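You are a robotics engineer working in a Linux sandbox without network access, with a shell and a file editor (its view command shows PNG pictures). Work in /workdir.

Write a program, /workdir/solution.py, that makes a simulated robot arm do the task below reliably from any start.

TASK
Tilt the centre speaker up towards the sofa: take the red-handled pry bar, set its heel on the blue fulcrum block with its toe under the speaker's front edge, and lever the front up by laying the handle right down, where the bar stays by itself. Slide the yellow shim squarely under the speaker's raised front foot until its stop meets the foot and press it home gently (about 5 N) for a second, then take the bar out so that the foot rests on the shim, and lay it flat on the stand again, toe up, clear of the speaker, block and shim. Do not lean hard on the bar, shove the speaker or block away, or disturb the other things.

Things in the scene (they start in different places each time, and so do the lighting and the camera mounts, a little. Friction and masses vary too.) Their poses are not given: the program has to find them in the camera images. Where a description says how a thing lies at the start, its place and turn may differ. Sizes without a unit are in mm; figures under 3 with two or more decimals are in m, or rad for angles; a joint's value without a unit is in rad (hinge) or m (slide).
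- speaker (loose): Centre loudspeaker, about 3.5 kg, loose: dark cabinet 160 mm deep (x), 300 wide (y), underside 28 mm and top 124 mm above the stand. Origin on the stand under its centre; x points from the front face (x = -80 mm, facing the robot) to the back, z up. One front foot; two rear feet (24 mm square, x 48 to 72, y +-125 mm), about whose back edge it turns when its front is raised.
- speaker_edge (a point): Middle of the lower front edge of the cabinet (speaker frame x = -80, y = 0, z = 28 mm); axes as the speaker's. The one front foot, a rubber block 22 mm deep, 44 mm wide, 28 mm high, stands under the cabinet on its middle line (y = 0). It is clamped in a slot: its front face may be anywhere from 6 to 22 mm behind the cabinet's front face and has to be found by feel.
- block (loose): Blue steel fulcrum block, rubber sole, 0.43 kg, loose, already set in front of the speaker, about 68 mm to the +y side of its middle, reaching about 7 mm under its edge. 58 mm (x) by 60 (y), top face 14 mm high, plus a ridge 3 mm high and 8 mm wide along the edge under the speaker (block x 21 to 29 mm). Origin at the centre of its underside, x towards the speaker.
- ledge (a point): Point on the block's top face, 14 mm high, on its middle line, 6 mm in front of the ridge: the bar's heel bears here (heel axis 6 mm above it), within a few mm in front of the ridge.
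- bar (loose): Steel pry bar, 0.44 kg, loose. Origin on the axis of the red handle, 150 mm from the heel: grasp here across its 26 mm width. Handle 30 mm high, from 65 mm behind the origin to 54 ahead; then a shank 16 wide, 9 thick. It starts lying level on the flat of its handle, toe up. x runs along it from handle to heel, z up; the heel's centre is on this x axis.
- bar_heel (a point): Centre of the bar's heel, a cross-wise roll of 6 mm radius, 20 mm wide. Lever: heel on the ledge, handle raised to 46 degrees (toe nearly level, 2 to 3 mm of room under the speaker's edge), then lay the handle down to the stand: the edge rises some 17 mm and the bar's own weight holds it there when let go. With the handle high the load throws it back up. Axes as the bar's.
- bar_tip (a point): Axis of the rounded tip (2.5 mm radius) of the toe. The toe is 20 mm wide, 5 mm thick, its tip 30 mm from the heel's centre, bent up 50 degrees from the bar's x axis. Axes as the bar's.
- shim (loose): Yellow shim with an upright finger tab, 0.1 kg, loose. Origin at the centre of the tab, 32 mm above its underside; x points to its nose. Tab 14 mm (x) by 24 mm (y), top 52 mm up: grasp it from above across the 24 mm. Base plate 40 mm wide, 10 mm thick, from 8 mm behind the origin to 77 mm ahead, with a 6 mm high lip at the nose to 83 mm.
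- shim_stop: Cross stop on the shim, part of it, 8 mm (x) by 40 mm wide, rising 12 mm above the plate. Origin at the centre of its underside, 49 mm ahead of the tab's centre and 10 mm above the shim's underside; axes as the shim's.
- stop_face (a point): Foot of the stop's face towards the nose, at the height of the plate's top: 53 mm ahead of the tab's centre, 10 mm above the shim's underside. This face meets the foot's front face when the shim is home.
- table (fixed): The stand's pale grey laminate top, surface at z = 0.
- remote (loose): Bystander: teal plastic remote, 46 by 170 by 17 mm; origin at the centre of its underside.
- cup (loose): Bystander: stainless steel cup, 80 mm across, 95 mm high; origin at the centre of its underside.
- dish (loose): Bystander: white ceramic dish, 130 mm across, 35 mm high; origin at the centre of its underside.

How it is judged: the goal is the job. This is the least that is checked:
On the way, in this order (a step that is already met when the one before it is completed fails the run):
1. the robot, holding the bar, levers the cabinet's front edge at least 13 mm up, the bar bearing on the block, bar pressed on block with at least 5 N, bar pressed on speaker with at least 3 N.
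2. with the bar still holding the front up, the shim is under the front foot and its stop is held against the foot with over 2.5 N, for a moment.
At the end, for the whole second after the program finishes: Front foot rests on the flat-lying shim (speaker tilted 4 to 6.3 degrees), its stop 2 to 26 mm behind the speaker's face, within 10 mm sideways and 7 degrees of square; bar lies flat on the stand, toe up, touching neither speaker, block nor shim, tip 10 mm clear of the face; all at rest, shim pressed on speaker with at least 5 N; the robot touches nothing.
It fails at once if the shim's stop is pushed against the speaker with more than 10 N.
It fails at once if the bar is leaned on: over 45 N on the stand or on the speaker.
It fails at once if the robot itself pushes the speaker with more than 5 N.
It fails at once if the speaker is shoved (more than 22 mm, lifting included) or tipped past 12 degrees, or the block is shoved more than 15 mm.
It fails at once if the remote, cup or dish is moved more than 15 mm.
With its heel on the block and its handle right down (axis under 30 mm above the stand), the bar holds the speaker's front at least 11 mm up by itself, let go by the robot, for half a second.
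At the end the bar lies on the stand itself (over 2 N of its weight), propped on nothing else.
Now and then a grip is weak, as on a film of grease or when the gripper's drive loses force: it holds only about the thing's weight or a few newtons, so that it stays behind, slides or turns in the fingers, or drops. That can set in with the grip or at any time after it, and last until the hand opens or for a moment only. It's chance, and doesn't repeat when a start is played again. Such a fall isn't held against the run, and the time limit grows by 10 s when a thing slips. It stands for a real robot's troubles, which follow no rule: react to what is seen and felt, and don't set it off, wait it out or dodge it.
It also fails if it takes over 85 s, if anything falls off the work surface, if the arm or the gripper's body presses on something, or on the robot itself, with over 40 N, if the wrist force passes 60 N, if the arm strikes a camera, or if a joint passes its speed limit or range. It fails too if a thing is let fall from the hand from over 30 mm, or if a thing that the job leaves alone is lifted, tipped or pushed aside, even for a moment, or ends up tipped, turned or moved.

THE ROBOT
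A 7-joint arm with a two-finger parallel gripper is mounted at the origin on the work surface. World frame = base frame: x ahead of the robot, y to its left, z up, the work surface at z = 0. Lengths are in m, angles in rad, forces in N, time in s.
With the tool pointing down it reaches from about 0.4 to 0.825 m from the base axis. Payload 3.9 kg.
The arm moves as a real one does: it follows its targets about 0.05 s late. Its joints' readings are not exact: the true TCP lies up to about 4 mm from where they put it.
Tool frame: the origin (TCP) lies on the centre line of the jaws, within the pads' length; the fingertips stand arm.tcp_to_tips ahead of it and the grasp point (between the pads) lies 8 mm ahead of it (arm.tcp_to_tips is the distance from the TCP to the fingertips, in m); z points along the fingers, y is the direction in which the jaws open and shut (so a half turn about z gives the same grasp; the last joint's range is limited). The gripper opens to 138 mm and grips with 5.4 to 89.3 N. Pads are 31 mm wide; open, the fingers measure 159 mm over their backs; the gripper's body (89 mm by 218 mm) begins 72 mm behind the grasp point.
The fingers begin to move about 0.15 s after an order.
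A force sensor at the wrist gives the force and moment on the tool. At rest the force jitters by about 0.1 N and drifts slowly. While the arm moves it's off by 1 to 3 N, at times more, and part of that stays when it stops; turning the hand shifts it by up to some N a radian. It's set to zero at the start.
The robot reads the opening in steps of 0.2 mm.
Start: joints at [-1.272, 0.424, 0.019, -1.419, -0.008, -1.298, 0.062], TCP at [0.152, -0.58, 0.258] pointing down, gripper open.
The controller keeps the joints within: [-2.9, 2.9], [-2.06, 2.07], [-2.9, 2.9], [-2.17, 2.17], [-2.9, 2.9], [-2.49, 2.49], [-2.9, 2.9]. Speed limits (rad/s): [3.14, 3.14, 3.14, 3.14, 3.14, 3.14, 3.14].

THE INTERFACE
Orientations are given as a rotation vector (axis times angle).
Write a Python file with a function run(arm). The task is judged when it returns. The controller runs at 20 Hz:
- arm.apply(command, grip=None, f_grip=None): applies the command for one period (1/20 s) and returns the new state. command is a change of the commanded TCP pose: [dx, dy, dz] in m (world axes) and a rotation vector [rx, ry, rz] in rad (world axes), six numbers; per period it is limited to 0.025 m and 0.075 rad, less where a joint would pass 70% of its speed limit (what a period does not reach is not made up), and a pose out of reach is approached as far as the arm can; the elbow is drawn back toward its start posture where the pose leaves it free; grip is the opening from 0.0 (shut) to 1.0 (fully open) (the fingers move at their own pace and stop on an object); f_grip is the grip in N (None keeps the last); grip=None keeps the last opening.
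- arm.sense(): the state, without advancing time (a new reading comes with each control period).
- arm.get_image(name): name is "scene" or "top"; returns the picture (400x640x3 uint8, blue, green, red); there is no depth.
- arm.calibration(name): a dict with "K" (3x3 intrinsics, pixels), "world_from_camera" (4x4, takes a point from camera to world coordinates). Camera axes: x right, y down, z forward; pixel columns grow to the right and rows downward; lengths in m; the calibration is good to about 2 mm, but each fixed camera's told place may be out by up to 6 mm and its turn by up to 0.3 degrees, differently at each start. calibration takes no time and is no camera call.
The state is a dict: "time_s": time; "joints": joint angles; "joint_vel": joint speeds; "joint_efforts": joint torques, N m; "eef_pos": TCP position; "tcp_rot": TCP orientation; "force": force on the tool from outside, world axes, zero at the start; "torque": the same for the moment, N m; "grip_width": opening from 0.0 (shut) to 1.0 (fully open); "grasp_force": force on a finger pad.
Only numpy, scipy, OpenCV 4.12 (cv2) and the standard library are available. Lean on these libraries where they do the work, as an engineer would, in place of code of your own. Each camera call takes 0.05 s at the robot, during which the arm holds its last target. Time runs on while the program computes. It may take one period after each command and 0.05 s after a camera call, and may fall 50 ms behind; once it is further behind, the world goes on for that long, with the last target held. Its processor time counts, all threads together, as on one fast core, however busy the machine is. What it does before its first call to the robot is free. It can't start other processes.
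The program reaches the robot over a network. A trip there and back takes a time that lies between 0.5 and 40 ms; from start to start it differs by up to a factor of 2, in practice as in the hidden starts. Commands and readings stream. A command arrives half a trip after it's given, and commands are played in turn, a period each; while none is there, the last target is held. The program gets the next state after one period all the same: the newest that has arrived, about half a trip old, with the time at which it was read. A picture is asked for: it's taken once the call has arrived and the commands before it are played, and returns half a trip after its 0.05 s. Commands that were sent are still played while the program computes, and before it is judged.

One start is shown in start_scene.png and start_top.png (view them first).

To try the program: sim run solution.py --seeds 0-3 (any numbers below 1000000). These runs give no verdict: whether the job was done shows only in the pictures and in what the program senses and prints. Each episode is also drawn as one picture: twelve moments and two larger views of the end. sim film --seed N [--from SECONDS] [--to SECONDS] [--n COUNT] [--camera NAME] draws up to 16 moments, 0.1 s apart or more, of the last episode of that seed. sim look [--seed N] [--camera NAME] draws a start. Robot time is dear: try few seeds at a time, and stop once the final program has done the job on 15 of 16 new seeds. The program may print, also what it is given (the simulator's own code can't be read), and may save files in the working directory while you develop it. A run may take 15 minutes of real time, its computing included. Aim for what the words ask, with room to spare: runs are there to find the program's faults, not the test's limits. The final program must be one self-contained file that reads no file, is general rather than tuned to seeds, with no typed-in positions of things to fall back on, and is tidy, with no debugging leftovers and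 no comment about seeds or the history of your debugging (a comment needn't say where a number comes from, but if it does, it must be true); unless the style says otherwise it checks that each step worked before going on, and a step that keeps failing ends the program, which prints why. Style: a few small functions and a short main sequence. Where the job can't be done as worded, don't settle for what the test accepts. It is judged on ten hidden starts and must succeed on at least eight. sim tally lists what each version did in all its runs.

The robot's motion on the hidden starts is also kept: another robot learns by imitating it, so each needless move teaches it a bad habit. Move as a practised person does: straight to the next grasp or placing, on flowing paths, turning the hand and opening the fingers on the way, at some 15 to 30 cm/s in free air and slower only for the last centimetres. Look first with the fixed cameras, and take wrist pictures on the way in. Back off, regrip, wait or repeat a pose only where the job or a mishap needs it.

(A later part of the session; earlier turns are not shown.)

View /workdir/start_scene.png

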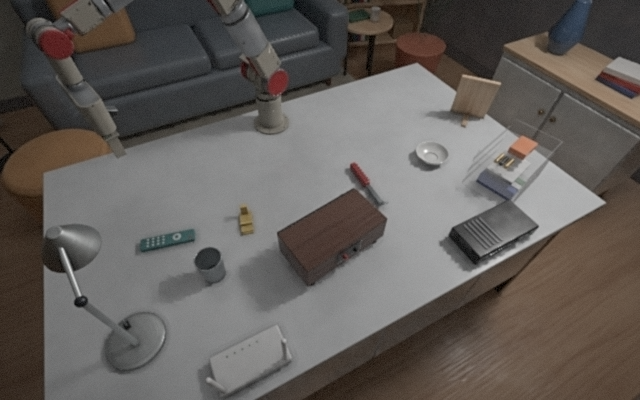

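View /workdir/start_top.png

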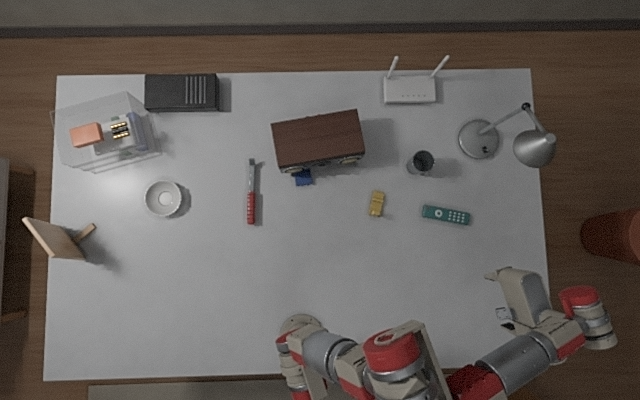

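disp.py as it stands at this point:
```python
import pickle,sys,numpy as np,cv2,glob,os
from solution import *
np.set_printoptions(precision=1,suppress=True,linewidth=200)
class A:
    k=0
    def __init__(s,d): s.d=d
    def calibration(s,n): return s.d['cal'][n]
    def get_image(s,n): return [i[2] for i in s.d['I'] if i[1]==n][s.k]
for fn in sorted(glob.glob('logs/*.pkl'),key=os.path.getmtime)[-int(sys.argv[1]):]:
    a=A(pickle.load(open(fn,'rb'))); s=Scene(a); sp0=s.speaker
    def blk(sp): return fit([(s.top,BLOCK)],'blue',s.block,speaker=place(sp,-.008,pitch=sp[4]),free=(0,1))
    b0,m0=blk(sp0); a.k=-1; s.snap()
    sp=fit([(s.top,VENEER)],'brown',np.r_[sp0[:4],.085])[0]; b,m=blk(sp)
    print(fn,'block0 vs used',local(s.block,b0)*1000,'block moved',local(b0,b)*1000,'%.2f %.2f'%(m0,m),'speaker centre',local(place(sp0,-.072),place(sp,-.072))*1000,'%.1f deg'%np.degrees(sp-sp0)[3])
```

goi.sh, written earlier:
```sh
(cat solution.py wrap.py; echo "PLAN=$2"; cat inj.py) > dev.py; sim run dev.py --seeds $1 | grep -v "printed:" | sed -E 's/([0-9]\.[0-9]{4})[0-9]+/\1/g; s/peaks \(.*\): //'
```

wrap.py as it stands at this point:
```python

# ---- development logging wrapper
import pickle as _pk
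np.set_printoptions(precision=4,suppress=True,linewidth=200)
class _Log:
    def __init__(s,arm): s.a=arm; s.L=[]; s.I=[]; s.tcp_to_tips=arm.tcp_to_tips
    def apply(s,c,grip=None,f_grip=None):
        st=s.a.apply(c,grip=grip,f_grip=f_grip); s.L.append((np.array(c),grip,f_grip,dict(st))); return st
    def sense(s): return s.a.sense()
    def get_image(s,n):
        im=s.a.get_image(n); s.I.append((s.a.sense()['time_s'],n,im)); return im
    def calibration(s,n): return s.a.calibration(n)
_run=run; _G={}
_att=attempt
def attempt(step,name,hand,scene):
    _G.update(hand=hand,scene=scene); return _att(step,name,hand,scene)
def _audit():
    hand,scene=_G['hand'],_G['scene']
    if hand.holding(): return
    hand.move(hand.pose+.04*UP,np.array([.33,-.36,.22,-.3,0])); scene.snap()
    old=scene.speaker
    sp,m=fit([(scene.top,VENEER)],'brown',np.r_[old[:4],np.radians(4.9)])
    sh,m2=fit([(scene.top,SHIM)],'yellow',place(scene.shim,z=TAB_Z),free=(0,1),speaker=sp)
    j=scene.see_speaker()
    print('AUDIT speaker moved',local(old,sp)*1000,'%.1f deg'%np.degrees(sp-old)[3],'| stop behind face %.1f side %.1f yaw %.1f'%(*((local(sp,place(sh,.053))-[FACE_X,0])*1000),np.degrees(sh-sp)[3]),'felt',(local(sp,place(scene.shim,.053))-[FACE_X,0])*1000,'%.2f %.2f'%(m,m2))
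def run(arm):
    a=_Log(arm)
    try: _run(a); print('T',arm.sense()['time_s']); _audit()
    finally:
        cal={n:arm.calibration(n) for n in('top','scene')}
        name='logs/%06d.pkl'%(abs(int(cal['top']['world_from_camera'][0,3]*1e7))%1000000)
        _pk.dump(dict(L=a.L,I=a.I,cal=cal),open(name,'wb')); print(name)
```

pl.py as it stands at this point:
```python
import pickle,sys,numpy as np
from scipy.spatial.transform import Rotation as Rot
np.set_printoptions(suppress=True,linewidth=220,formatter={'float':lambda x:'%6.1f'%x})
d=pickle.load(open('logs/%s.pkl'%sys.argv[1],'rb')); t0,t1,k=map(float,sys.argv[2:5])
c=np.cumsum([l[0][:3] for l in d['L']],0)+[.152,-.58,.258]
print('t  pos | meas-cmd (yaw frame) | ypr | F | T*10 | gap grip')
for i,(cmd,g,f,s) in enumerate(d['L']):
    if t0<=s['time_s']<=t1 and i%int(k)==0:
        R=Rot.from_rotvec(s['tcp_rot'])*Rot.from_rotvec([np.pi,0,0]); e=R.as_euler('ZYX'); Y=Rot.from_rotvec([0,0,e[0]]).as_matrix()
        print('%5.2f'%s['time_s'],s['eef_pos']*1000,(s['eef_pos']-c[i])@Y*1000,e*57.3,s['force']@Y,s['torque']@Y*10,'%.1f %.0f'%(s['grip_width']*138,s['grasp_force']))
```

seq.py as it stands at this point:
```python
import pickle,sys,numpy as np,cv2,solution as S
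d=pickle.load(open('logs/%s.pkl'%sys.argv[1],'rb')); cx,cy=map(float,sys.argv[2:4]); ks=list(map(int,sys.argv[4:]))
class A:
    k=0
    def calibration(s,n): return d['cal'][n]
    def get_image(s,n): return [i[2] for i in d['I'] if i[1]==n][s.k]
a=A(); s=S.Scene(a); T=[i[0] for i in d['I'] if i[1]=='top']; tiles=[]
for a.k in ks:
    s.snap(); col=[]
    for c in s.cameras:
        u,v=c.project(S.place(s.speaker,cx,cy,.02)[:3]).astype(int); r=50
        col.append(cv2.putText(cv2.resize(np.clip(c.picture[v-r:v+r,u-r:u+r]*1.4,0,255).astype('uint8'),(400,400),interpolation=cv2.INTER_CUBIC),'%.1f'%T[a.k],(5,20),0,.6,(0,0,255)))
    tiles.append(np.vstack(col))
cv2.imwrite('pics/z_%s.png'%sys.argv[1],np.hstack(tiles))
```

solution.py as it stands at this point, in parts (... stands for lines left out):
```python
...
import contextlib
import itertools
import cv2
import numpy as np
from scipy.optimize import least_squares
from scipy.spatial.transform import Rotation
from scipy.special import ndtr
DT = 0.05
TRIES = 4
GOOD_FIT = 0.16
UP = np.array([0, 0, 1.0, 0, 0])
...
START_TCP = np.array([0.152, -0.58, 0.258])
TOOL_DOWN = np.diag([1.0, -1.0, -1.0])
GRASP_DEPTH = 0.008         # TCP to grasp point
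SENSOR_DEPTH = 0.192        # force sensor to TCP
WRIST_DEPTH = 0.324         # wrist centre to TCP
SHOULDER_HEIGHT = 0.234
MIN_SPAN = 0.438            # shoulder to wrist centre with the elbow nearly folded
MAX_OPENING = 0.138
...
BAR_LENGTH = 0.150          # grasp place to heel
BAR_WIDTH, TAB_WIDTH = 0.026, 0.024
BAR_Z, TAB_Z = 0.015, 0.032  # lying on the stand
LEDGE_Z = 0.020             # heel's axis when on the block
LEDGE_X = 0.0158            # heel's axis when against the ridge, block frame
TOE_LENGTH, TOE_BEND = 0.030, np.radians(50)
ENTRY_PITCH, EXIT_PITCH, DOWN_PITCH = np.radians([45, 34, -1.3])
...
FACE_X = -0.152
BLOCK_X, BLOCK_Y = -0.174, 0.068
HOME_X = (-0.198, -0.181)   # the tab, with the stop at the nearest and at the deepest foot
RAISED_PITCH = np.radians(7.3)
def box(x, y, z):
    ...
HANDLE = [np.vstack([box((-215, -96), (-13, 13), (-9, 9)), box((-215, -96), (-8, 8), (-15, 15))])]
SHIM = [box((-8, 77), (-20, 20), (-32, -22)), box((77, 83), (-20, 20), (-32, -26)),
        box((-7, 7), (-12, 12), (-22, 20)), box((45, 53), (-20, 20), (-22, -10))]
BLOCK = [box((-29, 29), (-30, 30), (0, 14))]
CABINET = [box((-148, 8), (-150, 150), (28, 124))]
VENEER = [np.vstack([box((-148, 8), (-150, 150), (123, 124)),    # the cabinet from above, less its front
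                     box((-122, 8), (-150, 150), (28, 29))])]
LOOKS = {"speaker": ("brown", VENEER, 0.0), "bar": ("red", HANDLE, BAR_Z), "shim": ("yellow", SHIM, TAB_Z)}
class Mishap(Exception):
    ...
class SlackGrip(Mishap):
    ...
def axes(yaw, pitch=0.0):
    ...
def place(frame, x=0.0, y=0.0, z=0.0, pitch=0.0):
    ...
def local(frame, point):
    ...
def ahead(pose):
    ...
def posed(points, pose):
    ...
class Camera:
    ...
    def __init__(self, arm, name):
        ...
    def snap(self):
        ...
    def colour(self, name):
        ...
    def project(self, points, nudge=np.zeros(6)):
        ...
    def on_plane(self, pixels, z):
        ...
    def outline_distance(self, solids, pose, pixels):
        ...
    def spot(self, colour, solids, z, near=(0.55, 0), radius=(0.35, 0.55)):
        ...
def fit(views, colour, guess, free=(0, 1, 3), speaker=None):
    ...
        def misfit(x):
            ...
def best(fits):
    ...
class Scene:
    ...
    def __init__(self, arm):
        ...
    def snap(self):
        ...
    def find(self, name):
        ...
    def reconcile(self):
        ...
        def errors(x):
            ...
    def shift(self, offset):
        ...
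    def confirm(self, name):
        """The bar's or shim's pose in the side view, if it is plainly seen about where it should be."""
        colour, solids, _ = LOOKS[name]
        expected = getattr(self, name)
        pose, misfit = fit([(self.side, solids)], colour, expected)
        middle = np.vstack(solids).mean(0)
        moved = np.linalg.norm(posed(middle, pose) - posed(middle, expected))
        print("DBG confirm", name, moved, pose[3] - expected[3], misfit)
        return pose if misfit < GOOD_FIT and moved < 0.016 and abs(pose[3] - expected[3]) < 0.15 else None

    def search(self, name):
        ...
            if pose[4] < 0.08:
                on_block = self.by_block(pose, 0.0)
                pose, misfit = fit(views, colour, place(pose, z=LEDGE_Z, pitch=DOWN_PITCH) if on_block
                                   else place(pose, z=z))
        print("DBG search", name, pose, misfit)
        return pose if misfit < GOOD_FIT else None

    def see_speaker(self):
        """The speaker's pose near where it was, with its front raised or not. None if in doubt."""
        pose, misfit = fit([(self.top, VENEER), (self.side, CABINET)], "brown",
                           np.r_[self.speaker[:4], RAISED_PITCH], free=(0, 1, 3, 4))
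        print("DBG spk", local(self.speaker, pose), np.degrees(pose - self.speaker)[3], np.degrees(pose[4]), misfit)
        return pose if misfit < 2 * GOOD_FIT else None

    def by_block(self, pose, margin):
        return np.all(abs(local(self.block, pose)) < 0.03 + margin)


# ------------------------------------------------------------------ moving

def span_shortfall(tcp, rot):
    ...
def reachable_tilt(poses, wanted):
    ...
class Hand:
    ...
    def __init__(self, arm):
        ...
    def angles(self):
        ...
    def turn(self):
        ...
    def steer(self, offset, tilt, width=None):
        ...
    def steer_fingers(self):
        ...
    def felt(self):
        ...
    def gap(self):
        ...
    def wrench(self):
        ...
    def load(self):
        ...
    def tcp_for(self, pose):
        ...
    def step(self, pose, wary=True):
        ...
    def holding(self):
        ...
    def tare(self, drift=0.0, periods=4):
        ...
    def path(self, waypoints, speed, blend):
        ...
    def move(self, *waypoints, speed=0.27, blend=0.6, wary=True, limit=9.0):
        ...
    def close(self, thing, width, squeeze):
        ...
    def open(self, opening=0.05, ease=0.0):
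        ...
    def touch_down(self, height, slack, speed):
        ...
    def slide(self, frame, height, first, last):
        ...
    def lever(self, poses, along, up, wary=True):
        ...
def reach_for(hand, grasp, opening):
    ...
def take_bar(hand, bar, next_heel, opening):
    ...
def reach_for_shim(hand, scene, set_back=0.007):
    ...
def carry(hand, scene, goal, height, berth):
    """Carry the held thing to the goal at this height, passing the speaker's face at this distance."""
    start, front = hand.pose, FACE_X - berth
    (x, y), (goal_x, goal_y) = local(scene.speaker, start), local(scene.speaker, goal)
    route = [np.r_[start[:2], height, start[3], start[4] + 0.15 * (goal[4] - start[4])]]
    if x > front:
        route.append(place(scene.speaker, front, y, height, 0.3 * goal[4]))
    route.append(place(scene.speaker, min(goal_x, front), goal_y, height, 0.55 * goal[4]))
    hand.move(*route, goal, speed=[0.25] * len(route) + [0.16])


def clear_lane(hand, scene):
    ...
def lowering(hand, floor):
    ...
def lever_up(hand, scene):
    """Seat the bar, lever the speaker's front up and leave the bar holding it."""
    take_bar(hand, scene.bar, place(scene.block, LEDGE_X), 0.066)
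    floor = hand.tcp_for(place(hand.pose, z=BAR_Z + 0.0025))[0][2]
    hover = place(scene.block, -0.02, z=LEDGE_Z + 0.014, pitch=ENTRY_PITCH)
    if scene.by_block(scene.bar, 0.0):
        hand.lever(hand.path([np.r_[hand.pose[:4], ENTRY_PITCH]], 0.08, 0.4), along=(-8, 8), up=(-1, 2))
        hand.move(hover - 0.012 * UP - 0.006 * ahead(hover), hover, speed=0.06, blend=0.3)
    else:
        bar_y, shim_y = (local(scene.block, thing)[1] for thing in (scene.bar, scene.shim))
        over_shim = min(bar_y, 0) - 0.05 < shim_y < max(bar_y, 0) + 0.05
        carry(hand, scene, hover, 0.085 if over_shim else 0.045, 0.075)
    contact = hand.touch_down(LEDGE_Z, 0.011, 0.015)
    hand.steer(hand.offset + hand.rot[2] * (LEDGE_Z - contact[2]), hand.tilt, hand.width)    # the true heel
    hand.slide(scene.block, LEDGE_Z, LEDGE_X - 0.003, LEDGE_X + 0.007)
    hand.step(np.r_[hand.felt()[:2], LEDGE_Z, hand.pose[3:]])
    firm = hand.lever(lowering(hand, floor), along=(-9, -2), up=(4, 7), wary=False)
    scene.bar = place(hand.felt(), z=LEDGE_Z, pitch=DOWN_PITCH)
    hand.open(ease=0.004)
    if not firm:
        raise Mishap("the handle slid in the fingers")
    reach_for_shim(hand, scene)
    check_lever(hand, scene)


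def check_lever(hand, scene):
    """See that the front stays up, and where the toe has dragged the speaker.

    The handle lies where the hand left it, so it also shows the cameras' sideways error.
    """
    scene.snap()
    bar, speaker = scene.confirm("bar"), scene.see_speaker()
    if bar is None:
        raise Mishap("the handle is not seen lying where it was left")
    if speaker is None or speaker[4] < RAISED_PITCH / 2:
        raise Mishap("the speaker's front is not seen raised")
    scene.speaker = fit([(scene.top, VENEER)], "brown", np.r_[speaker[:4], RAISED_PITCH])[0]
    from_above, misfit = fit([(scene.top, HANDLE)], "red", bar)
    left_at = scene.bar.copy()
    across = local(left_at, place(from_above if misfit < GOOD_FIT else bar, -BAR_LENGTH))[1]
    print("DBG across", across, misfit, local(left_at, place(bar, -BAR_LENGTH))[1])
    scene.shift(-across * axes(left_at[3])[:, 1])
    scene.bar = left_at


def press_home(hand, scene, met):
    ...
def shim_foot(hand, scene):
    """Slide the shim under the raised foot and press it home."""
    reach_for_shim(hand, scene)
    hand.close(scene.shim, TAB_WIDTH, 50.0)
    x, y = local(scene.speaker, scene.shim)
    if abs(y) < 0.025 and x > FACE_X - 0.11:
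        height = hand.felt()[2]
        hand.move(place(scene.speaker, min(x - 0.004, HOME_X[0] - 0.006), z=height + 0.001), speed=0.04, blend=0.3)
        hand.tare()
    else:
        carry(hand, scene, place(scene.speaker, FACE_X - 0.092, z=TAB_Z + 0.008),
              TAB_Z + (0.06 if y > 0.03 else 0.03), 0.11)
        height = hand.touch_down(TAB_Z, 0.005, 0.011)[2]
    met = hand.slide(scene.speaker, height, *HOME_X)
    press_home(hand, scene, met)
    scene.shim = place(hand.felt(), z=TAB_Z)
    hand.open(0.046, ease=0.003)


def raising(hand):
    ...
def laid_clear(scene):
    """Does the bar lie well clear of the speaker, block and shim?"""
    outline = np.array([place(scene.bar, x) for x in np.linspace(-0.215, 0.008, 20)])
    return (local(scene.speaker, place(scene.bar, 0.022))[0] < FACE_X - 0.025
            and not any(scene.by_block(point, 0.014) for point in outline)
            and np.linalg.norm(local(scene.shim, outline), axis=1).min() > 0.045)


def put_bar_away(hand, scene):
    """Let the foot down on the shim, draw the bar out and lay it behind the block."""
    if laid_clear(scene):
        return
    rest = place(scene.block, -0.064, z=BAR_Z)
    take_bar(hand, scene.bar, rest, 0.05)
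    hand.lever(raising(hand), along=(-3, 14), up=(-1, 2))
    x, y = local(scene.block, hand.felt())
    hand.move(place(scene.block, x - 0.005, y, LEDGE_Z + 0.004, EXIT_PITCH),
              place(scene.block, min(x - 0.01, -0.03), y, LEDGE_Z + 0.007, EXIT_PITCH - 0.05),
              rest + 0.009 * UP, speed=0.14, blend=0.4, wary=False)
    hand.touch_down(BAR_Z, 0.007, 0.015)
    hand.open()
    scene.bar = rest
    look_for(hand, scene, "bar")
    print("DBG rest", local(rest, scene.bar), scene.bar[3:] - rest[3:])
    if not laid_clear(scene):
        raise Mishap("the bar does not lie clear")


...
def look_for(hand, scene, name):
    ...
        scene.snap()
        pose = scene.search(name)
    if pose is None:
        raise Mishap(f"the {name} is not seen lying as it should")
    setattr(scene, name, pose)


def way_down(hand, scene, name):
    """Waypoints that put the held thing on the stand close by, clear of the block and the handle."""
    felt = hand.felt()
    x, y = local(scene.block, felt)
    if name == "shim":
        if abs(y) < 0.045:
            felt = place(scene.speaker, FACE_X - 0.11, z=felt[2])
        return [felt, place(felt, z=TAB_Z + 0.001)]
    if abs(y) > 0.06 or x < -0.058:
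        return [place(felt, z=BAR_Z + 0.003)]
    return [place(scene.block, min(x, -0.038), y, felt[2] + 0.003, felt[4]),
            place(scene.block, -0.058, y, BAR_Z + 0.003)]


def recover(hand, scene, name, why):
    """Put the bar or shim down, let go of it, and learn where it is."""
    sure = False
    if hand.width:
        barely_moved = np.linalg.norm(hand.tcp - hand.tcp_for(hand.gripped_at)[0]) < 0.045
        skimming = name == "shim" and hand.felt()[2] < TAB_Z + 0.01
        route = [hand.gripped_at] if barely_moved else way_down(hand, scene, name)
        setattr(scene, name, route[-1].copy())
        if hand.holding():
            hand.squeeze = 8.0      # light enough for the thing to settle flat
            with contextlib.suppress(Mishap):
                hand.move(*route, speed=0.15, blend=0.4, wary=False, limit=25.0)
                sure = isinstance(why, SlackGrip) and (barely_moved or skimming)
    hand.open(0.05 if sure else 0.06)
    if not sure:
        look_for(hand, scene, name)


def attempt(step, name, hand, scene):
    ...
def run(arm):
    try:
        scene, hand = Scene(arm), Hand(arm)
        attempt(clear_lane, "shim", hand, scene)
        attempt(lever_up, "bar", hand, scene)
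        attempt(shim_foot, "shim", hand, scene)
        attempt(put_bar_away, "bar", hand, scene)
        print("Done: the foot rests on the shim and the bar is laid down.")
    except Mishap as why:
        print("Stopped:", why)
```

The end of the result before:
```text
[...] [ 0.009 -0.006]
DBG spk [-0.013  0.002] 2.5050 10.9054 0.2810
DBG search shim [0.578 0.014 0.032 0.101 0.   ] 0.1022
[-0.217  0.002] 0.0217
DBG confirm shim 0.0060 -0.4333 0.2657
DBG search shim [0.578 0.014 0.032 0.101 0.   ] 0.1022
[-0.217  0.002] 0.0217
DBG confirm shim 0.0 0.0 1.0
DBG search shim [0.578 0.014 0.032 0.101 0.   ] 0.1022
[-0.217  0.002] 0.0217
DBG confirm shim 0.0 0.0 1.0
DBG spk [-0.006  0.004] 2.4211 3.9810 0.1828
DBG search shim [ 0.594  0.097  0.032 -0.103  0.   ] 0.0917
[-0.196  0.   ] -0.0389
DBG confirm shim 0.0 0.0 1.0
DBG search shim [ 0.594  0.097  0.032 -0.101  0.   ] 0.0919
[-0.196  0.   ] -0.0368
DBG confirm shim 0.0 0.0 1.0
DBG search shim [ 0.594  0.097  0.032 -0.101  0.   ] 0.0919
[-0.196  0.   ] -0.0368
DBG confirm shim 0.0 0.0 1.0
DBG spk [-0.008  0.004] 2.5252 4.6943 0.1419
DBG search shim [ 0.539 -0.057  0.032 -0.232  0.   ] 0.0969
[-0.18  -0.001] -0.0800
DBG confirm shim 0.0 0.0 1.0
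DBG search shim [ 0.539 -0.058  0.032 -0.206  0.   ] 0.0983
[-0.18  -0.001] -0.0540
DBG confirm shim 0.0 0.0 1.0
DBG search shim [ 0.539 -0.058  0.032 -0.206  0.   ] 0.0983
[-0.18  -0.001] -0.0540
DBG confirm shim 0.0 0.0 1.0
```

```bash
cd /workdir; python3 - <<'E'
exec(open('ed0.py').read())
rep("moved < 0.016","moved < 0.02")
between("    def see_speaker","    def by_block",'''    def see_raised(self):
        """The speaker's pose if its front is raised, which takes both cameras to tell. Otherwise None."""
        both, _ = fit([(self.top, VENEER), (self.side, CABINET)], "brown",
                      np.r_[self.speaker[:4], RAISED_PITCH], free=(0, 1, 3, 4))
        pose, misfit = fit([(self.top, VENEER)], "brown", np.r_[both[:4], RAISED_PITCH])
        print("DBG spk", local(self.speaker, pose), np.degrees(pose - self.speaker)[3], np.degrees(both[4]), misfit)
        return pose if both[4] > 0.6 * RAISED_PITCH and misfit < 2 * GOOD_FIT else None

''')
rep("scene.see_speaker()","scene.see_raised()")
rep("if speaker is None or speaker[4] < RAISED_PITCH / 2:","if speaker is None:")
rep('''fit([(scene.top, VENEER)], "brown", np.r_[speaker[:4], RAISED_PITCH])[0]''',"speaker")
save()
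E
sed -i 's/j=scene.see_speaker()/j=scene.see_raised()/' wrap.py
sh goi.sh 2-4 "{'489420':[('lever_up','carry','abs(y-.068)<.1 and deg>15','soft',8),('shim_foot','slide','x>-.205','loose',200)],
'619717':[('lever_up','slide','x>-.18','loose',200),('put_bar_away','lever','deg>8','drop',8)],
'385686':[('lever_up','lever','deg<36','drop',8),('shim_foot','carry','abs(y-.068)<.08','drop',8)]}"; python3 disp.py 3
```

```text
seed 2: ran (57.52 s, 0.45 s of it while the program computed)
  {'wrist_N': 31.18, 'joint_speed': 0.44}
    INJECT lever_up carry soft 8 6.0333
    lever_up at 7.0 s: the hand met something on its way
    DBG confirm bar 0.0521 -0.0014 0.1173
    DBG search bar [ 0.5723 -0.0062  0.02   -0.1597 -0.0227] 0.1045
    DBG give [ 0.      0.0001 -0.003 ] [-2.0174 -0.0966  2.2096]
    DBG h -0.0056 0.0305
    DBG slide -0.0044 19.9
    DBG give [-0.0001  0.0003  0.012 ] [-12.1894   1.9293  31.3311]
    DBG confirm bar 0.0109 -0.0524 0.0803
    DBG spk [-0.0215  0.0029] 1.8259 -0.0776 0.0976
    lever_up at 25.9 s: the speaker's front is not seen raised
    DBG confirm bar 0.0108 -0.0530 0.0799
    DBG give [0.    0.    0.005] [2.9176 1.9989 5.7963]
    DBG h -0.0083 4.8010e-05
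    DBG slide -0.0048 35.1417
    DBG give [0.0026 0.     0.0022] [1.1155 0.6618 1.9577]
    DBG confirm bar 0.0049 -0.0432 0.0751
    DBG spk [-0.0237  0.0031] 2.2416 -0.2476 0.0894
    lever_up at 40.0 s: the speaker's front is not seen raised
    DBG confirm bar 0.0050 -0.0413 0.0749
    DBG give [ 0.     -0.      0.0017] [-4.5816  0.0555  4.7683]
    DBG h 0.0101 0.0004
    DBG slide -0.0030 48.5833
    DBG give [ 0.0102  0.     -0.0036] [1.4567 0.6744 4.4027]
    DBG confirm bar 0.0114 -0.0538 0.0608
    DBG spk [-0.0203  0.0025] 1.4628 -0.2728 0.0915
    lever_up at 53.5 s: the speaker's front is not seen raised
    DBG confirm bar 0.0112 -0.0571 0.0615
    Stopped: lever_up failed 4 times
    T 54.7333
    DBG spk [-0.0202  0.0026] 1.4767 -0.3499 0.1030
    AUDIT speaker moved [-16.2963   2.6768] 1.5 deg | stop behind face -77.5 side -174.7 yaw -5.1 felt [ -77.5071 -174.565 ] 0.10 0.10
    logs/489420.pkl
seed 3: ran (57.43 s, 0.57 s of it while the program computed)
  {'wrist_N': 12.2, 'joint_speed': 0.48}
    DBG h -0.0009 0.0025
    INJECT lever_up slide loose 200 8.825
    DBG slide 0.0181 11.625
    lever_up at 11.6 s: it met no stop
    DBG confirm bar 0.0 0.0 1.0
    DBG search bar [0.6326 0.0888 0.02   0.0472 0.3345] 0.0835
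    DBG give [0.     0.     0.0006] [6.088  1.7382 3.5418]
    DBG h -0.0008 0.0001
    DBG slide 0.0033 24.975
    DBG give [-0.0003 -0.      0.006 ] [-9.5645 -0.4531  8.7212]
    DBG confirm bar 0.0025 -0.0216 0.1114
    DBG spk [-0.0042  0.0032] 2.3578 10.6190 0.2224
    DBG across -0.0019 0.0750 -0.0024
    DBG h -0.0001 -0.1402
    DBG slide 0.0055 36.9417
    INJECT put_bar_away lever drop 8 41.4417
    put_bar_away at 42.1 s: it slipped out of the fingers
    DBG confirm bar 0.0 0.0 1.0
    DBG search bar [0.6403 0.0896 0.02   0.0306 0.1766] 0.0908
    DBG give [0. 0. 0.] [3.0684 0.4842 0.2315]
    DBG h 0.0003 0.0196
    DBG confirm bar 0.0015 -0.0073 0.1180
    DBG rest [-0.0016 -0.001 ] [-0.0073  0.    ]
    Done: the foot rests on the shim and the bar is laid down.
    T 53.475
    DBG spk [-0.005  -0.0001] -0.4099 7.6614 0.1822
    AUDIT speaker moved [-0.9763 -0.0566] -0.4 deg | stop behind face 20.9 side 2.8 yaw 0.4 felt [13.7722 -1.2054] 0.17 0.11
    logs/619717.pkl
seed 4: ran (39.9 s, 0.53 s of it while the program computed)
  {'wrist_N': 10.25, 'joint_speed': 0.35}
    DBG h 0.0033 0.0051
    DBG slide 0.0033 9.4667
    INJECT lever_up lever drop 8 10.0167
    DBG give [ 0.0011 -0.0001  0.0019] [-2.4377 -1.0771  5.8788]
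    DBG confirm bar 0.0341 -0.0790 0.0798
    DBG spk [-0.0067  0.0028] 1.5755 6.9222 0.2074
    lever_up at 14.6 s: the handle is not seen lying where it was left
    DBG confirm bar 0.0344 -0.0791 0.0791
    DBG search bar [ 0.6642  0.0464  0.02   -0.1823  0.2299] 0.0852
    DBG give [0.     0.     0.0003] [4.4467 2.7225 3.8012]
    DBG h -0.0008 0.0017
    DBG slide 0.0021 26.2167
    DBG give [ 0.0001 -0.      0.002 ] [-5.927  -0.0797  4.8469]
    DBG confirm bar 0.0030 0.0038 0.1242
    DBG spk [-0.0005  0.0027] 1.7347 9.4470 0.2468
    DBG across 0.0011 0.0679 0.0007
    INJECT shim_foot carry drop 8 33.45
    shim_foot at 34.1 s: it slipped out of the fingers
    DBG confirm shim 0.0 0.0 1.0
    DBG search shim [ 0.566   0.1307  0.032  -0.1275  0.    ] 0.2326
    Stopped: the shim is not seen lying as it should
    T 37.4917
    DBG spk [-0.0001  0.0002] 0.1201 10.0299 0.2552
    AUDIT speaker moved [3.8647 0.4758] 0.1 deg | stop behind face -52.5 side -5.3 yaw -1.2 felt [-52.4506  -5.2869] 0.24 1.00
    logs/385686.pkl
seed 2 drawn, picture: /workdir/pics/film_58_2.png
seed 3 drawn, picture: /workdir/pics/film_58_3.png
seed 4 drawn, picture: /workdir/pics/film_58_4.png
3 run
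logs/385686.pkl block0 vs used [-0.2  0.2] block moved [3.7 0.4] 0.06 0.21 speaker centre [3.4 1. ] 1.8 deg
logs/489420.pkl block0 vs used [-0.1  0.3] block moved [ 0.1 -0.3] 0.06 1.00 speaker centre [-16.2   0.8] 1.5 deg
logs/619717.pkl block0 vs used [-0.1  0.1] block moved [-6.3  0.3] 0.05 0.06 speaker centre [-5.1  0.7] 1.9 deg
```

```bash
cd /workdir; python3 - <<'E'
import pickle
for n in('489420','385686'): print([(round(i[0],1)) for i in pickle.load(open('logs/%s.pkl'%n,'rb'))['I'] if i[1]=='top'])
E
cat > seq.py <<'E'
import pickle,sys,numpy as np,cv2,solution as S
d=pickle.load(open('logs/%s.pkl'%sys.argv[1],'rb')); cx,cy=map(float,sys.argv[2:4]); ks=list(map(int,sys.argv[4:]))
class A:
    t=.2
    def calibration(s,n): return d['cal'][n]
    def get_image(s,n): return min([i for i in d['I'] if i[1]==n],key=lambda i:abs(i[0]-s.t))[2]
a=A(); s=S.Scene(a); T=[i[0] for i in d['I'] if i[1]=='top']; tiles=[]
for k in ks:
    a.t=T[k]; s.snap(); col=[]
    for c in s.cameras:
        u,v=c.project(S.place(s.speaker,cx,cy,.02)[:3]).astype(int); r=50
        col.append(cv2.putText(cv2.resize(np.clip(c.picture[v-r:v+r,u-r:u+r]*1.4,0,255).astype('uint8'),(400,400),interpolation=cv2.INTER_CUBIC),'%.1f'%T[k],(5,20),0,.6,(0,0,255)))
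    tiles.append(np.vstack(col))
cv2.imwrite('pics/z_%s.png'%sys.argv[1],np.hstack(tiles))
E
python3 seq.py 489420 -.25 .06 1 2 3 -1; python3 seq.py 385686 -.25 .08 -3 -2 -1; python3 pl.py 489420 6.0 8.6 2; python3 pl.py 489420 14.5 22.6 4
```

View /workdir/pics/z_489420.png

View /workdir/pics/z_385686.png

```text
[0.1, 11.7, 26.0, 40.1, 53.6, 56.1]
[0.1, 14.6, 18.2, 31.3, 37.4, 38.5]
t  pos | meas-cmd (yaw frame) | ypr | F | T*10 | gap grip
 6.03 [ 402.0  118.5   92.7] [   1.3   12.5   -5.2] [ -10.0   14.6    0.3] [  -2.3    1.9   -2.1] [   0.4   -3.6    0.2] 25.8 69
 6.13 [ 401.1   98.7   99.1] [   2.0   15.7   -4.6] [  -8.8   16.7    0.4] [  -0.1    1.7   -4.7] [   1.5   -6.1   -0.3] 26.0 5
 6.23 [ 399.3   74.5  104.8] [   1.3   14.9   -4.5] [  -8.7   19.1    0.3] [  -0.8   -0.0   -4.5] [  -0.7   -6.0    0.2] 26.0 5
 6.33 [ 399.2   51.8  110.4] [   0.4   12.6   -4.8] [  -9.2   21.6    0.3] [  -1.0    1.6   -5.1] [  -0.2   -6.5    0.2] 26.0 5
 6.43 [ 402.2   31.7  116.3] [  -0.9    6.9   -5.2] [  -9.5   24.5    0.3] [  -0.3    0.2   -5.5] [  -0.8   -7.4    0.4] 26.0 5
 6.53 [ 409.6   14.7  122.5] [  -1.7   -2.1   -5.5] [ -10.3   27.8   -0.1] [   2.3   -1.1   -4.9] [  -1.7   -8.5    1.0] 25.8 70
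 6.63 [ 421.0    3.1  128.7] [  -1.9  -10.0   -5.9] [ -11.0   31.6   -0.9] [  -1.0   -4.6   -5.5] [  -4.4  -11.2    2.4] 25.8 70
 6.73 [ 432.8    2.4  135.0] [  -4.3   -8.7   -5.3] [ -11.2   36.1   -0.7] [  -1.2    0.5   -3.4] [  -3.6   -3.3   -0.1] 25.8 70
 6.83 [ 446.3    1.7  139.7] [  -2.9   -7.2   -4.9] [ -10.9   39.8   -0.5] [  -0.5    0.2    0.2] [  -2.2   -3.0    0.1] 25.8 70
 6.93 [ 455.5    0.6  144.3] [  -1.6   -6.6   -3.0] [ -10.8   42.7   -0.6] [  -3.1   -0.1    6.5] [  -2.6    2.9    0.4] 25.8 70
 7.03 [ 456.8    0.3  143.4] [   1.5    0.1   -0.9] [ -10.9   43.1   -0.1] [  -9.8    3.7    1.2] [   3.7    4.9   -3.2] 26.0 8
 7.13 [ 459.0   -1.3  140.5] [   6.9   -0.6   -4.5] [ -10.5   42.5    0.4] [  -0.2    0.2    1.4] [  -1.4   -5.0    1.3] 26.0 8
 7.23 [ 454.4   -2.3  139.0] [  10.7   -1.3   -5.7] [ -10.3   42.2    0.4] [   2.7    0.8   -3.2] [   0.4  -16.1   -0.6] 26.0 8
 7.33 [ 443.2   -2.5  137.1] [  11.0   -2.5   -2.5] [ -10.0   40.9    0.0] [   0.1    1.2   -2.8] [  -0.0  -12.8    0.2] 26.0 8
 7.43 [ 432.0   -0.4  130.9] [  10.5   -2.1    1.3] [  -9.9   37.4   -0.1] [   0.2   -1.0   -0.2] [  -0.5   -9.9    0.4] 26.0 8
 7.53 [ 421.2    2.9  121.1] [   9.1   -0.6    3.3] [ -10.0   32.9    0.0] [  -0.3   -0.1   -0.6] [  -0.6   -7.9    0.4] 26.0 8
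 7.63 [ 412.2    5.1  109.5] [   8.8    0.1    4.2] [ -10.0   28.1    0.1] [  -0.1    0.4   -1.5] [  -0.1   -7.6   -0.1] 26.0 8
 7.73 [ 403.9    6.9   97.1] [   8.4    0.5    4.9] [  -9.9   23.4    0.1] [  -1.5    0.3   -2.9] [  -0.3   -6.7   -0.0] 26.0 8
 7.83 [ 396.5    8.3   84.2] [   7.9    0.7    5.5] [  -9.8   18.6    0.2] [  -1.4   -2.3   -2.1] [  -0.1   -5.5   -0.0] 26.0 8
 7.93 [ 390.0    9.6   70.9] [   7.4    0.9    6.0] [  -9.8   13.9    0.2] [  -2.0   -0.1   -2.1] [  -0.1   -4.3   -0.1] 26.0 8
 8.03 [ 384.4   10.5   57.3] [   6.9    0.8    6.4] [  -9.8    9.1    0.2] [  -2.1    2.8   -1.4] [   2.2   -2.6   -0.3] 26.0 8
 8.13 [ 385.0   11.4   45.6] [ -16.5   -3.5    6.9] [  -9.7    5.7   -0.1] [  -9.7   -0.5   -3.8] [  -1.4    7.8    0.0] 26.0 8
 8.23 [ 413.9   16.1   36.4] [  -3.0    2.6    4.7] [  -9.4    1.2    0.3] [   2.8    1.3   -2.6] [  -0.5   -4.4   -1.7] 26.0 8
 8.33 [ 419.0   16.3   32.1] [  -1.7    2.8    2.2] [  -9.1    0.4    0.2] [  -1.6    1.2    0.8] [   0.7    1.2   -0.0] 26.0 8
 8.43 [ 420.4   15.3   31.3] [  -0.3    2.0    1.4] [  -8.9    0.1    0.1] [  -1.3    1.3    1.2] [   1.7    2.1    0.7] 26.0 8
 8.53 [ 420.8   14.6   30.8] [   0.2    1.4    0.9] [  -9.0    0.1    0.1] [  -1.7    2.6    2.8] [   3.9    2.5    1.3] 26.0 8
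t  pos | meas-cmd (yaw frame) | ypr | F | T*10 | gap grip
14.60 [ 424.8   17.1   29.4] [   0.6   -0.4   -0.4] [  -9.2    0.4    0.0] [  -0.1    1.1    0.1] [   0.1   -0.2   -0.0] 36.5 0
14.80 [ 424.4   16.6   29.4] [   0.3   -1.0   -0.6] [  -9.5    0.4   -0.0] [  -0.2    0.5    1.0] [  -1.0   -0.6   -0.3] 25.8 70
15.00 [ 418.8   16.8   31.3] [  -5.8   -1.6   -5.2] [  -8.9    2.4   -0.2] [  -1.8    1.6   -5.6] [   1.8    1.0   -0.0] 25.8 70
15.20 [ 421.0   15.8   44.0] [  -5.9   -2.3   -7.0] [  -9.0    7.9   -0.2] [   1.6    2.9   -5.2] [   0.5   -3.3    0.1] 25.8 70
15.40 [ 425.3   15.4   59.2] [  -6.1   -2.1   -6.9] [  -9.0   14.1   -0.2] [  -0.5    0.5   -3.8] [   0.2   -3.6    0.1] 25.8 70
15.60 [ 431.6   14.7   73.9] [  -5.7   -1.8   -6.9] [  -9.0   20.3   -0.1] [  -0.9   -0.0   -4.0] [   0.2   -6.1    0.1] 25.8 70
15.80 [ 439.5   13.7   87.7] [  -5.5   -1.5   -7.1] [  -9.0   26.5   -0.1] [  -0.1    2.1   -3.2] [   0.2   -8.5    0.0] 25.8 70
16.00 [ 448.3   12.4  101.3] [  -5.8   -1.3   -6.8] [  -9.1   32.8   -0.2] [  -1.4   -0.5   -2.4] [   0.1   -8.5   -0.0] 25.8 70
16.20 [ 458.7   11.2  114.5] [  -6.0   -0.9   -6.2] [  -9.3   39.1   -0.3] [  -1.7   -0.2   -1.0] [   0.3   -8.1    0.0] 25.8 70
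16.40 [ 469.3    9.6  125.6] [  -5.2   -0.8   -4.8] [  -9.4   45.0   -0.4] [  -0.9    0.6    3.0] [   0.5   -5.6   -0.0] 25.8 70
16.60 [ 473.9    8.3  130.1] [  -2.6   -1.4   -2.3] [  -9.2   47.1    0.0] [  -3.3    0.4    1.1] [   0.3   -4.6    0.0] 25.8 70
16.80 [ 474.8    9.0  130.2] [   2.6    0.8   -3.3] [  -9.6   47.0   -0.2] [  -2.4    0.7   -0.7] [   0.5   -7.7   -0.4] 25.8 70
17.00 [ 465.4    8.2  131.9] [   3.8    1.5   -4.5] [  -9.1   46.9    0.1] [   0.0    0.3   -6.2] [   0.3  -14.7   -0.1] 25.8 70
17.20 [ 461.7    6.6  138.8] [   0.0    0.3   -5.8] [  -9.2   46.5    0.1] [   1.0    1.0   -6.1] [   0.6  -17.8   -0.3] 25.8 70
17.40 [ 462.5    4.7  146.9] [  -0.9   -1.4   -1.8] [  -9.5   46.8   -0.1] [  -0.1    0.9   -4.4] [   0.3  -14.8    0.2] 25.8 70
17.60 [ 463.1    4.5  147.1] [  -0.3   -1.5    1.4] [  -9.6   46.8   -0.0] [   0.5    0.8   -5.0] [   0.4  -15.5   -0.0] 25.8 70
17.80 [ 464.1    5.0  146.1] [   0.6   -0.9    3.3] [  -9.5   46.6   -0.0] [  -0.3    0.3   -5.1] [   0.2  -15.4   -0.0] 25.8 70
18.00 [ 465.6    5.5  142.8] [   1.9   -0.2    3.0] [  -9.4   46.4    0.0] [  -0.2    0.6   -4.9] [   0.3  -15.2    0.1] 25.8 70
18.20 [ 466.4    5.9  138.4] [   2.7    0.4    1.6] [  -9.4   46.4    0.0] [   0.1    0.7   -4.5] [   0.2  -15.0    0.1] 25.8 70
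18.40 [ 465.0    5.7  134.4] [   1.4   -0.0    0.6] [  -9.4   46.6   -0.0] [  -0.2    0.9   -4.9] [   0.2  -15.0    0.0] 25.8 70
18.60 [ 464.4    5.6  131.1] [   0.8   -0.2    0.3] [  -9.4   46.7   -0.0] [  -0.2    0.9   -5.4] [   0.2  -15.1    0.0] 25.8 70
18.80 [ 463.8    5.7  129.0] [   0.2   -0.3   -0.1] [  -9.4   46.8   -0.0] [  -1.0    1.1   -1.2] [   0.4  -11.8    0.0] 25.8 70
19.00 [ 463.9    5.6  129.1] [  -1.7   -0.3   -1.7] [  -9.4   46.8   -0.1] [  -1.1    1.2   -1.7] [   0.4  -11.9   -0.1] 25.8 70
19.20 [ 467.0    5.4  130.0] [  -3.8   -0.0   -0.8] [  -9.5   47.1   -0.2] [  -3.3    0.2   -1.5] [   0.1   -7.8    0.1] 25.8 70
19.40 [ 475.7    5.2  130.2] [  -2.7    1.2   -0.5] [  -9.7   46.9   -0.4] [  -2.8    0.5   -1.6] [  -0.6   -7.2    0.2] 25.8 70
19.60 [ 482.8    3.2  131.0] [  -3.0    0.4    0.2] [  -9.2   47.0    0.0] [  -5.3    0.2   -0.2] [   0.2   -1.3    0.0] 25.8 70
19.80 [ 490.0    1.4  130.5] [  -0.9   -0.2   -0.3] [  -9.3   46.8    0.1] [  -4.0    0.8    0.6] [   0.3   -2.3   -0.0] 25.8 70
20.00 [ 492.2    0.6  130.2] [   1.1   -0.4    1.4] [  -9.2   46.8    0.1] [  -4.3    0.4    2.0] [   0.2   -0.6    0.3] 25.8 70
20.20 [ 489.0    1.3  126.8] [   3.0   -0.2    1.1] [  -9.8   45.4   -0.3] [  -4.3    1.9    8.1] [   0.1    3.9    0.0] 25.8 70
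20.40 [ 480.6    3.0  119.0] [   2.8    0.1    1.5] [  -9.9   40.9   -0.3] [  -4.8    0.5    5.0] [  -1.5    3.6    0.1] 25.8 70
20.60 [ 472.3    4.5  109.9] [   1.9    0.3    1.7] [  -9.9   36.2   -0.3] [  -6.0    1.3    4.1] [  -1.7    4.7   -0.2] 25.8 70
20.80 [ 467.0    5.8   99.1] [   3.2    0.7    0.8] [  -9.9   31.1   -0.2] [  -5.7    0.7    3.4] [  -1.8    1.9   -0.3] 25.8 70
21.00 [ 462.4    7.0   88.0] [   4.3    1.1    0.4] [  -9.9   26.0   -0.1] [  -3.5    0.5    2.9] [  -1.7    2.6   -0.5] 25.8 70
21.20 [ 456.7    7.9   77.2] [   3.5    1.1    0.7] [  -9.8   21.3   -0.1] [  -4.8    0.5    1.1] [  -1.6    3.2   -1.2] 25.8 70
21.40 [ 451.7    8.6   65.9] [   2.5    0.9    1.0] [  -9.7   16.7   -0.1] [  -3.1    0.1   -1.0] [  -1.1    2.7   -1.0] 25.8 70
21.60 [ 447.7    9.3   54.1] [   1.3    1.0    1.1] [  -9.7   12.0   -0.1] [  -4.1   -0.1   -0.5] [  -1.1    4.5   -1.0] 25.8 70
21.80 [ 444.7    9.9   42.9] [   0.0    1.1    0.0] [  -9.7    7.7   -0.1] [  -3.5   -0.4   -1.9] [  -1.3    6.1   -1.1] 25.8 70
22.00 [ 443.2   10.2   35.6] [  -0.8    1.1   -1.1] [  -9.7    5.0   -0.1] [  -3.5   -0.2   -1.0] [  -1.0    7.9   -1.1] 25.8 70
22.20 [ 442.4   10.0   31.7] [  -1.2    0.8   -1.2] [  -9.6    3.1   -0.0] [  -4.9    1.7    2.5] [   1.7   17.1   -1.1] 25.8 70
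22.40 [ 442.4    9.9   31.5] [  -1.1    0.6    0.0] [  -9.6    1.7   -0.0] [  -5.4    1.9    7.9] [   3.6   22.9   -2.9] 25.8 70
22.60 [ 442.5    9.9   31.4] [  -0.9    0.7    0.6] [  -9.6    0.6   -0.0] [  -6.4    1.7   11.1] [   4.5   24.7   -3.3] 25.8 70
```

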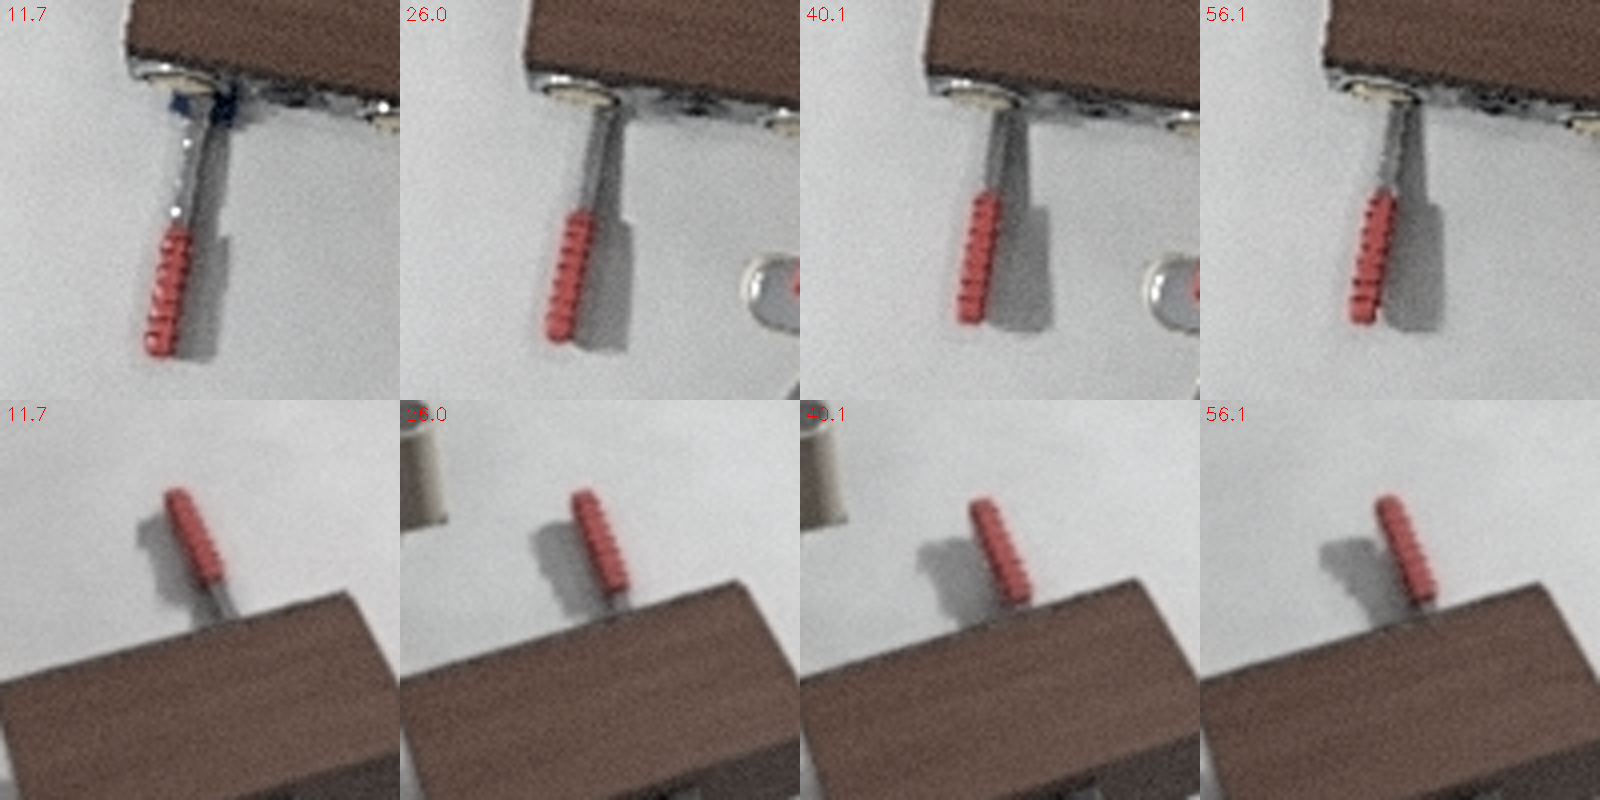

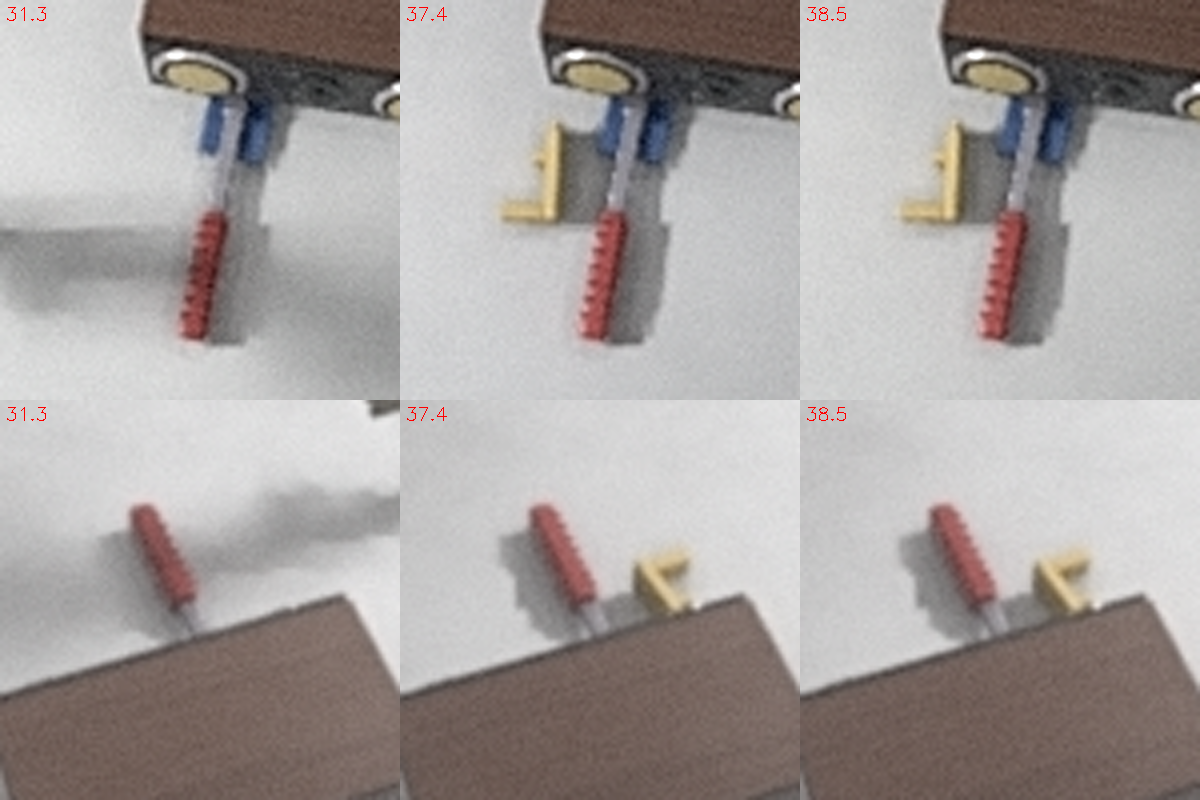

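```bash
cd /workdir; python3 - <<'E'
exec(open('ed0.py').read())
rep("goal_y, height, 0.55 * goal[4]))","goal_y, max(height, goal[2] + 0.028), 0.65 * goal[4]))")
rep("0.085 if over_shim else 0.045, 0.075)","0.085 if over_shim else 0.045, 0.066)")
rep("(0.06 if y > 0.03 else 0.03)","(0.05 if y > 0.03 else 0.025)")
between("def way_down","def recover",'''def way_down(hand, scene, name):
    """A place on the stand close by for the held thing, clear of block and handle, and the route to it."""
    felt = hand.felt()
    x, y = local(scene.block, felt)
    if name == "shim":
        if abs(y) < 0.045:
            felt = place(scene.speaker, FACE_X - 0.11, z=felt[2])
        return place(felt, z=TAB_Z), [felt, place(felt, z=TAB_Z + 0.001)]
    rest, route = place(felt, z=BAR_Z), []
    if abs(y) < 0.06 and x > -0.06:
        rest = place(scene.block, -0.06, y, BAR_Z)
        route.append(place(scene.block, min(x, -0.04), y, felt[2] + 0.003, felt[4]))
    # Near the base the hand has to stay tilted; the bar turns in the light grip.
    handle = place(rest, -BAR_LENGTH, z=BAR_Z + 0.004)
    handle[4] = max(0, reachable_tilt([handle], 0.0) - hand.tilt)
    return rest, route + [np.r_[posed(np.array([BAR_LENGTH, 0, 0]), handle), handle[3:]]]


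''')
rep('''        route = [hand.gripped_at] if barely_moved else way_down(hand, scene, name)
        setattr(scene, name, route[-1].copy())
''','''        rest, route = (hand.gripped_at, [hand.gripped_at]) if barely_moved else way_down(hand, scene, name)
        setattr(scene, name, rest.copy())
''')
save()
E
sh goi.sh 2 "{'489420':[('lever_up','carry','abs(y-.068)<.1 and deg>15','soft',8),('shim_foot','slide','x>-.205','loose',200)]}"; sh goi.sh 0 "{'550186':[('lever_up','carry','abs(y-.068)<.17','loose',200),('shim_foot','carry','abs(y)<.1','drop',8),('put_bar_away','lever','deg>3','loose',200)]}"; python3 disp.py 2
```

```text
seed 2: ran (60.04 s, 0.66 s of it while the program computed)
  {'wrist_N': 19.21, 'joint_speed': 0.47}
    INJECT lever_up carry soft 8 6.025
    lever_up at 6.7 s: the hand met something on its way
    DBG confirm bar 0.0 0.0 1.0
    DBG search bar [ 0.4917  0.0006  0.015  -0.2806  0.    ] 0.0720
    DBG h -0.0037 0.2904
    DBG slide 0.0022 17.5667
    DBG give [-0.     -0.0001  0.0048] [-9.2073 -0.25    7.4323]
    DBG confirm bar 0.0061 -0.0376 0.1139
    DBG spk [-0.0061  0.004 ] 2.3876 9.9972 0.1790
    DBG across 0.0046 0.0748 0.0049
    DBG h -3.2225e-05 -0.1400
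    INJECT shim_foot slide loose 200 27.0
    DBG slide 0.0252 30.1
    shim_foot at 30.1 s: it met no stop
    DBG confirm shim 0.0 0.0 1.0
    DBG search shim [ 0.5339 -0.0883  0.032  -0.1914  0.    ] 0.1009
    shim_foot at 37.2 s: the hand met something on its way
    DBG confirm shim 0.0 0.0 1.0
    DBG search shim [ 0.5344 -0.0876  0.032  -0.1908  0.    ] 0.1021
    shim_foot at 44.4 s: the hand met something on its way
    DBG confirm shim 0.0 0.0 1.0
    DBG search shim [ 0.5355 -0.087   0.032  -0.1978  0.    ] 0.1079
    shim_foot at 51.5 s: the hand met something on its way
    DBG confirm shim 0.0 0.0 1.0
    DBG search shim [ 0.5355 -0.0865  0.032  -0.1776  0.    ] 0.1072
    Stopped: shim_foot failed 4 times
    T 55.4
    DBG spk [0.0004 0.0003] 0.1850 10.2692 0.1793
    AUDIT speaker moved [4.2332 0.2132] 0.2 deg | stop behind face 6.3 side -2.7 yaw -3.4 felt [ 5.467  -2.0724] 0.16 0.12
    logs/489420.pkl
seed 2 drawn, picture: /workdir/pics/film_59_2.png
1 run
seed 0: ran (66.66 s, 0.53 s of it while the program computed)
  {'wrist_N': 21.92, 'joint_speed': 0.38}
    INJECT lever_up carry loose 200 7.0917
    lever_up at 10.1 s: it met nothing to bear on
    DBG confirm bar 0.0 0.0 1.0
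    DBG search bar [ 0.548   0.1386  0.015  -0.1378  0.    ] 0.0689
    DBG h -0.0018 0.0116
    DBG slide 0.0033 22.875
    DBG give [-0.0004 -0.      0.0043] [-9.9359 -0.3774  8.6584]
    DBG confirm bar 0.0061 -0.0181 0.1203
    DBG spk [-0.0067  0.0042] 2.6785 7.8496 0.1694
    DBG across 0.0030 0.0698 0.0039
    INJECT shim_foot carry drop 8 30.4
    shim_foot at 31.1 s: it slipped out of the fingers
    DBG confirm shim 0.0 0.0 1.0
    DBG search shim [ 0.4597 -0.0873  0.032  -0.0314  0.    ] 0.0932
    DBG h -5.1558e-05 -0.1102
    DBG slide 0.0118 42.7
    INJECT put_bar_away lever loose 200 46.75
    DBG give [-0.      0.0002 -0.0002] [ 0.7511 -0.6209  1.4825]
    put_bar_away at 50.8 s: it met nothing to bear on
    DBG confirm bar 0.0604 -0.0152 0.1143
    DBG search bar [ 0.5778  0.0137  0.02   -0.2097 -0.0227] 0.1166
    DBG give [0.     0.0019 0.001 ] [2.8715 1.0128 1.0476]
    DBG h -0.0019 0.2296
    DBG confirm bar 0.0039 -0.0087 0.1202
    DBG rest [-0.0039 -0.0008] [-0.0087  0.    ]
    Done: the foot rests on the shim and the bar is laid down.
    T 62.9083
    DBG spk [-0.0051 -0.0004] -0.4243 4.7281 0.1384
    AUDIT speaker moved [-1.1937 -0.3595] -0.4 deg | stop behind face 24.2 side -1.7 yaw 0.3 felt [20.0696 -0.8271] 0.13 0.10
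    logs/550186.pkl
seed 0 drawn, picture: /workdir/pics/film_60_0.png
1 run
logs/489420.pkl block0 vs used [-0.1  0.3] block moved [4.1 1.2] 0.06 0.23 speaker centre [-1.8  1.1] 2.6 deg
logs/550186.pkl block0 vs used [-0.2 -0. ] block moved [-8.7 -0.2] 0.06 0.06 speaker centre [-7.8  1. ] 2.3 deg
```

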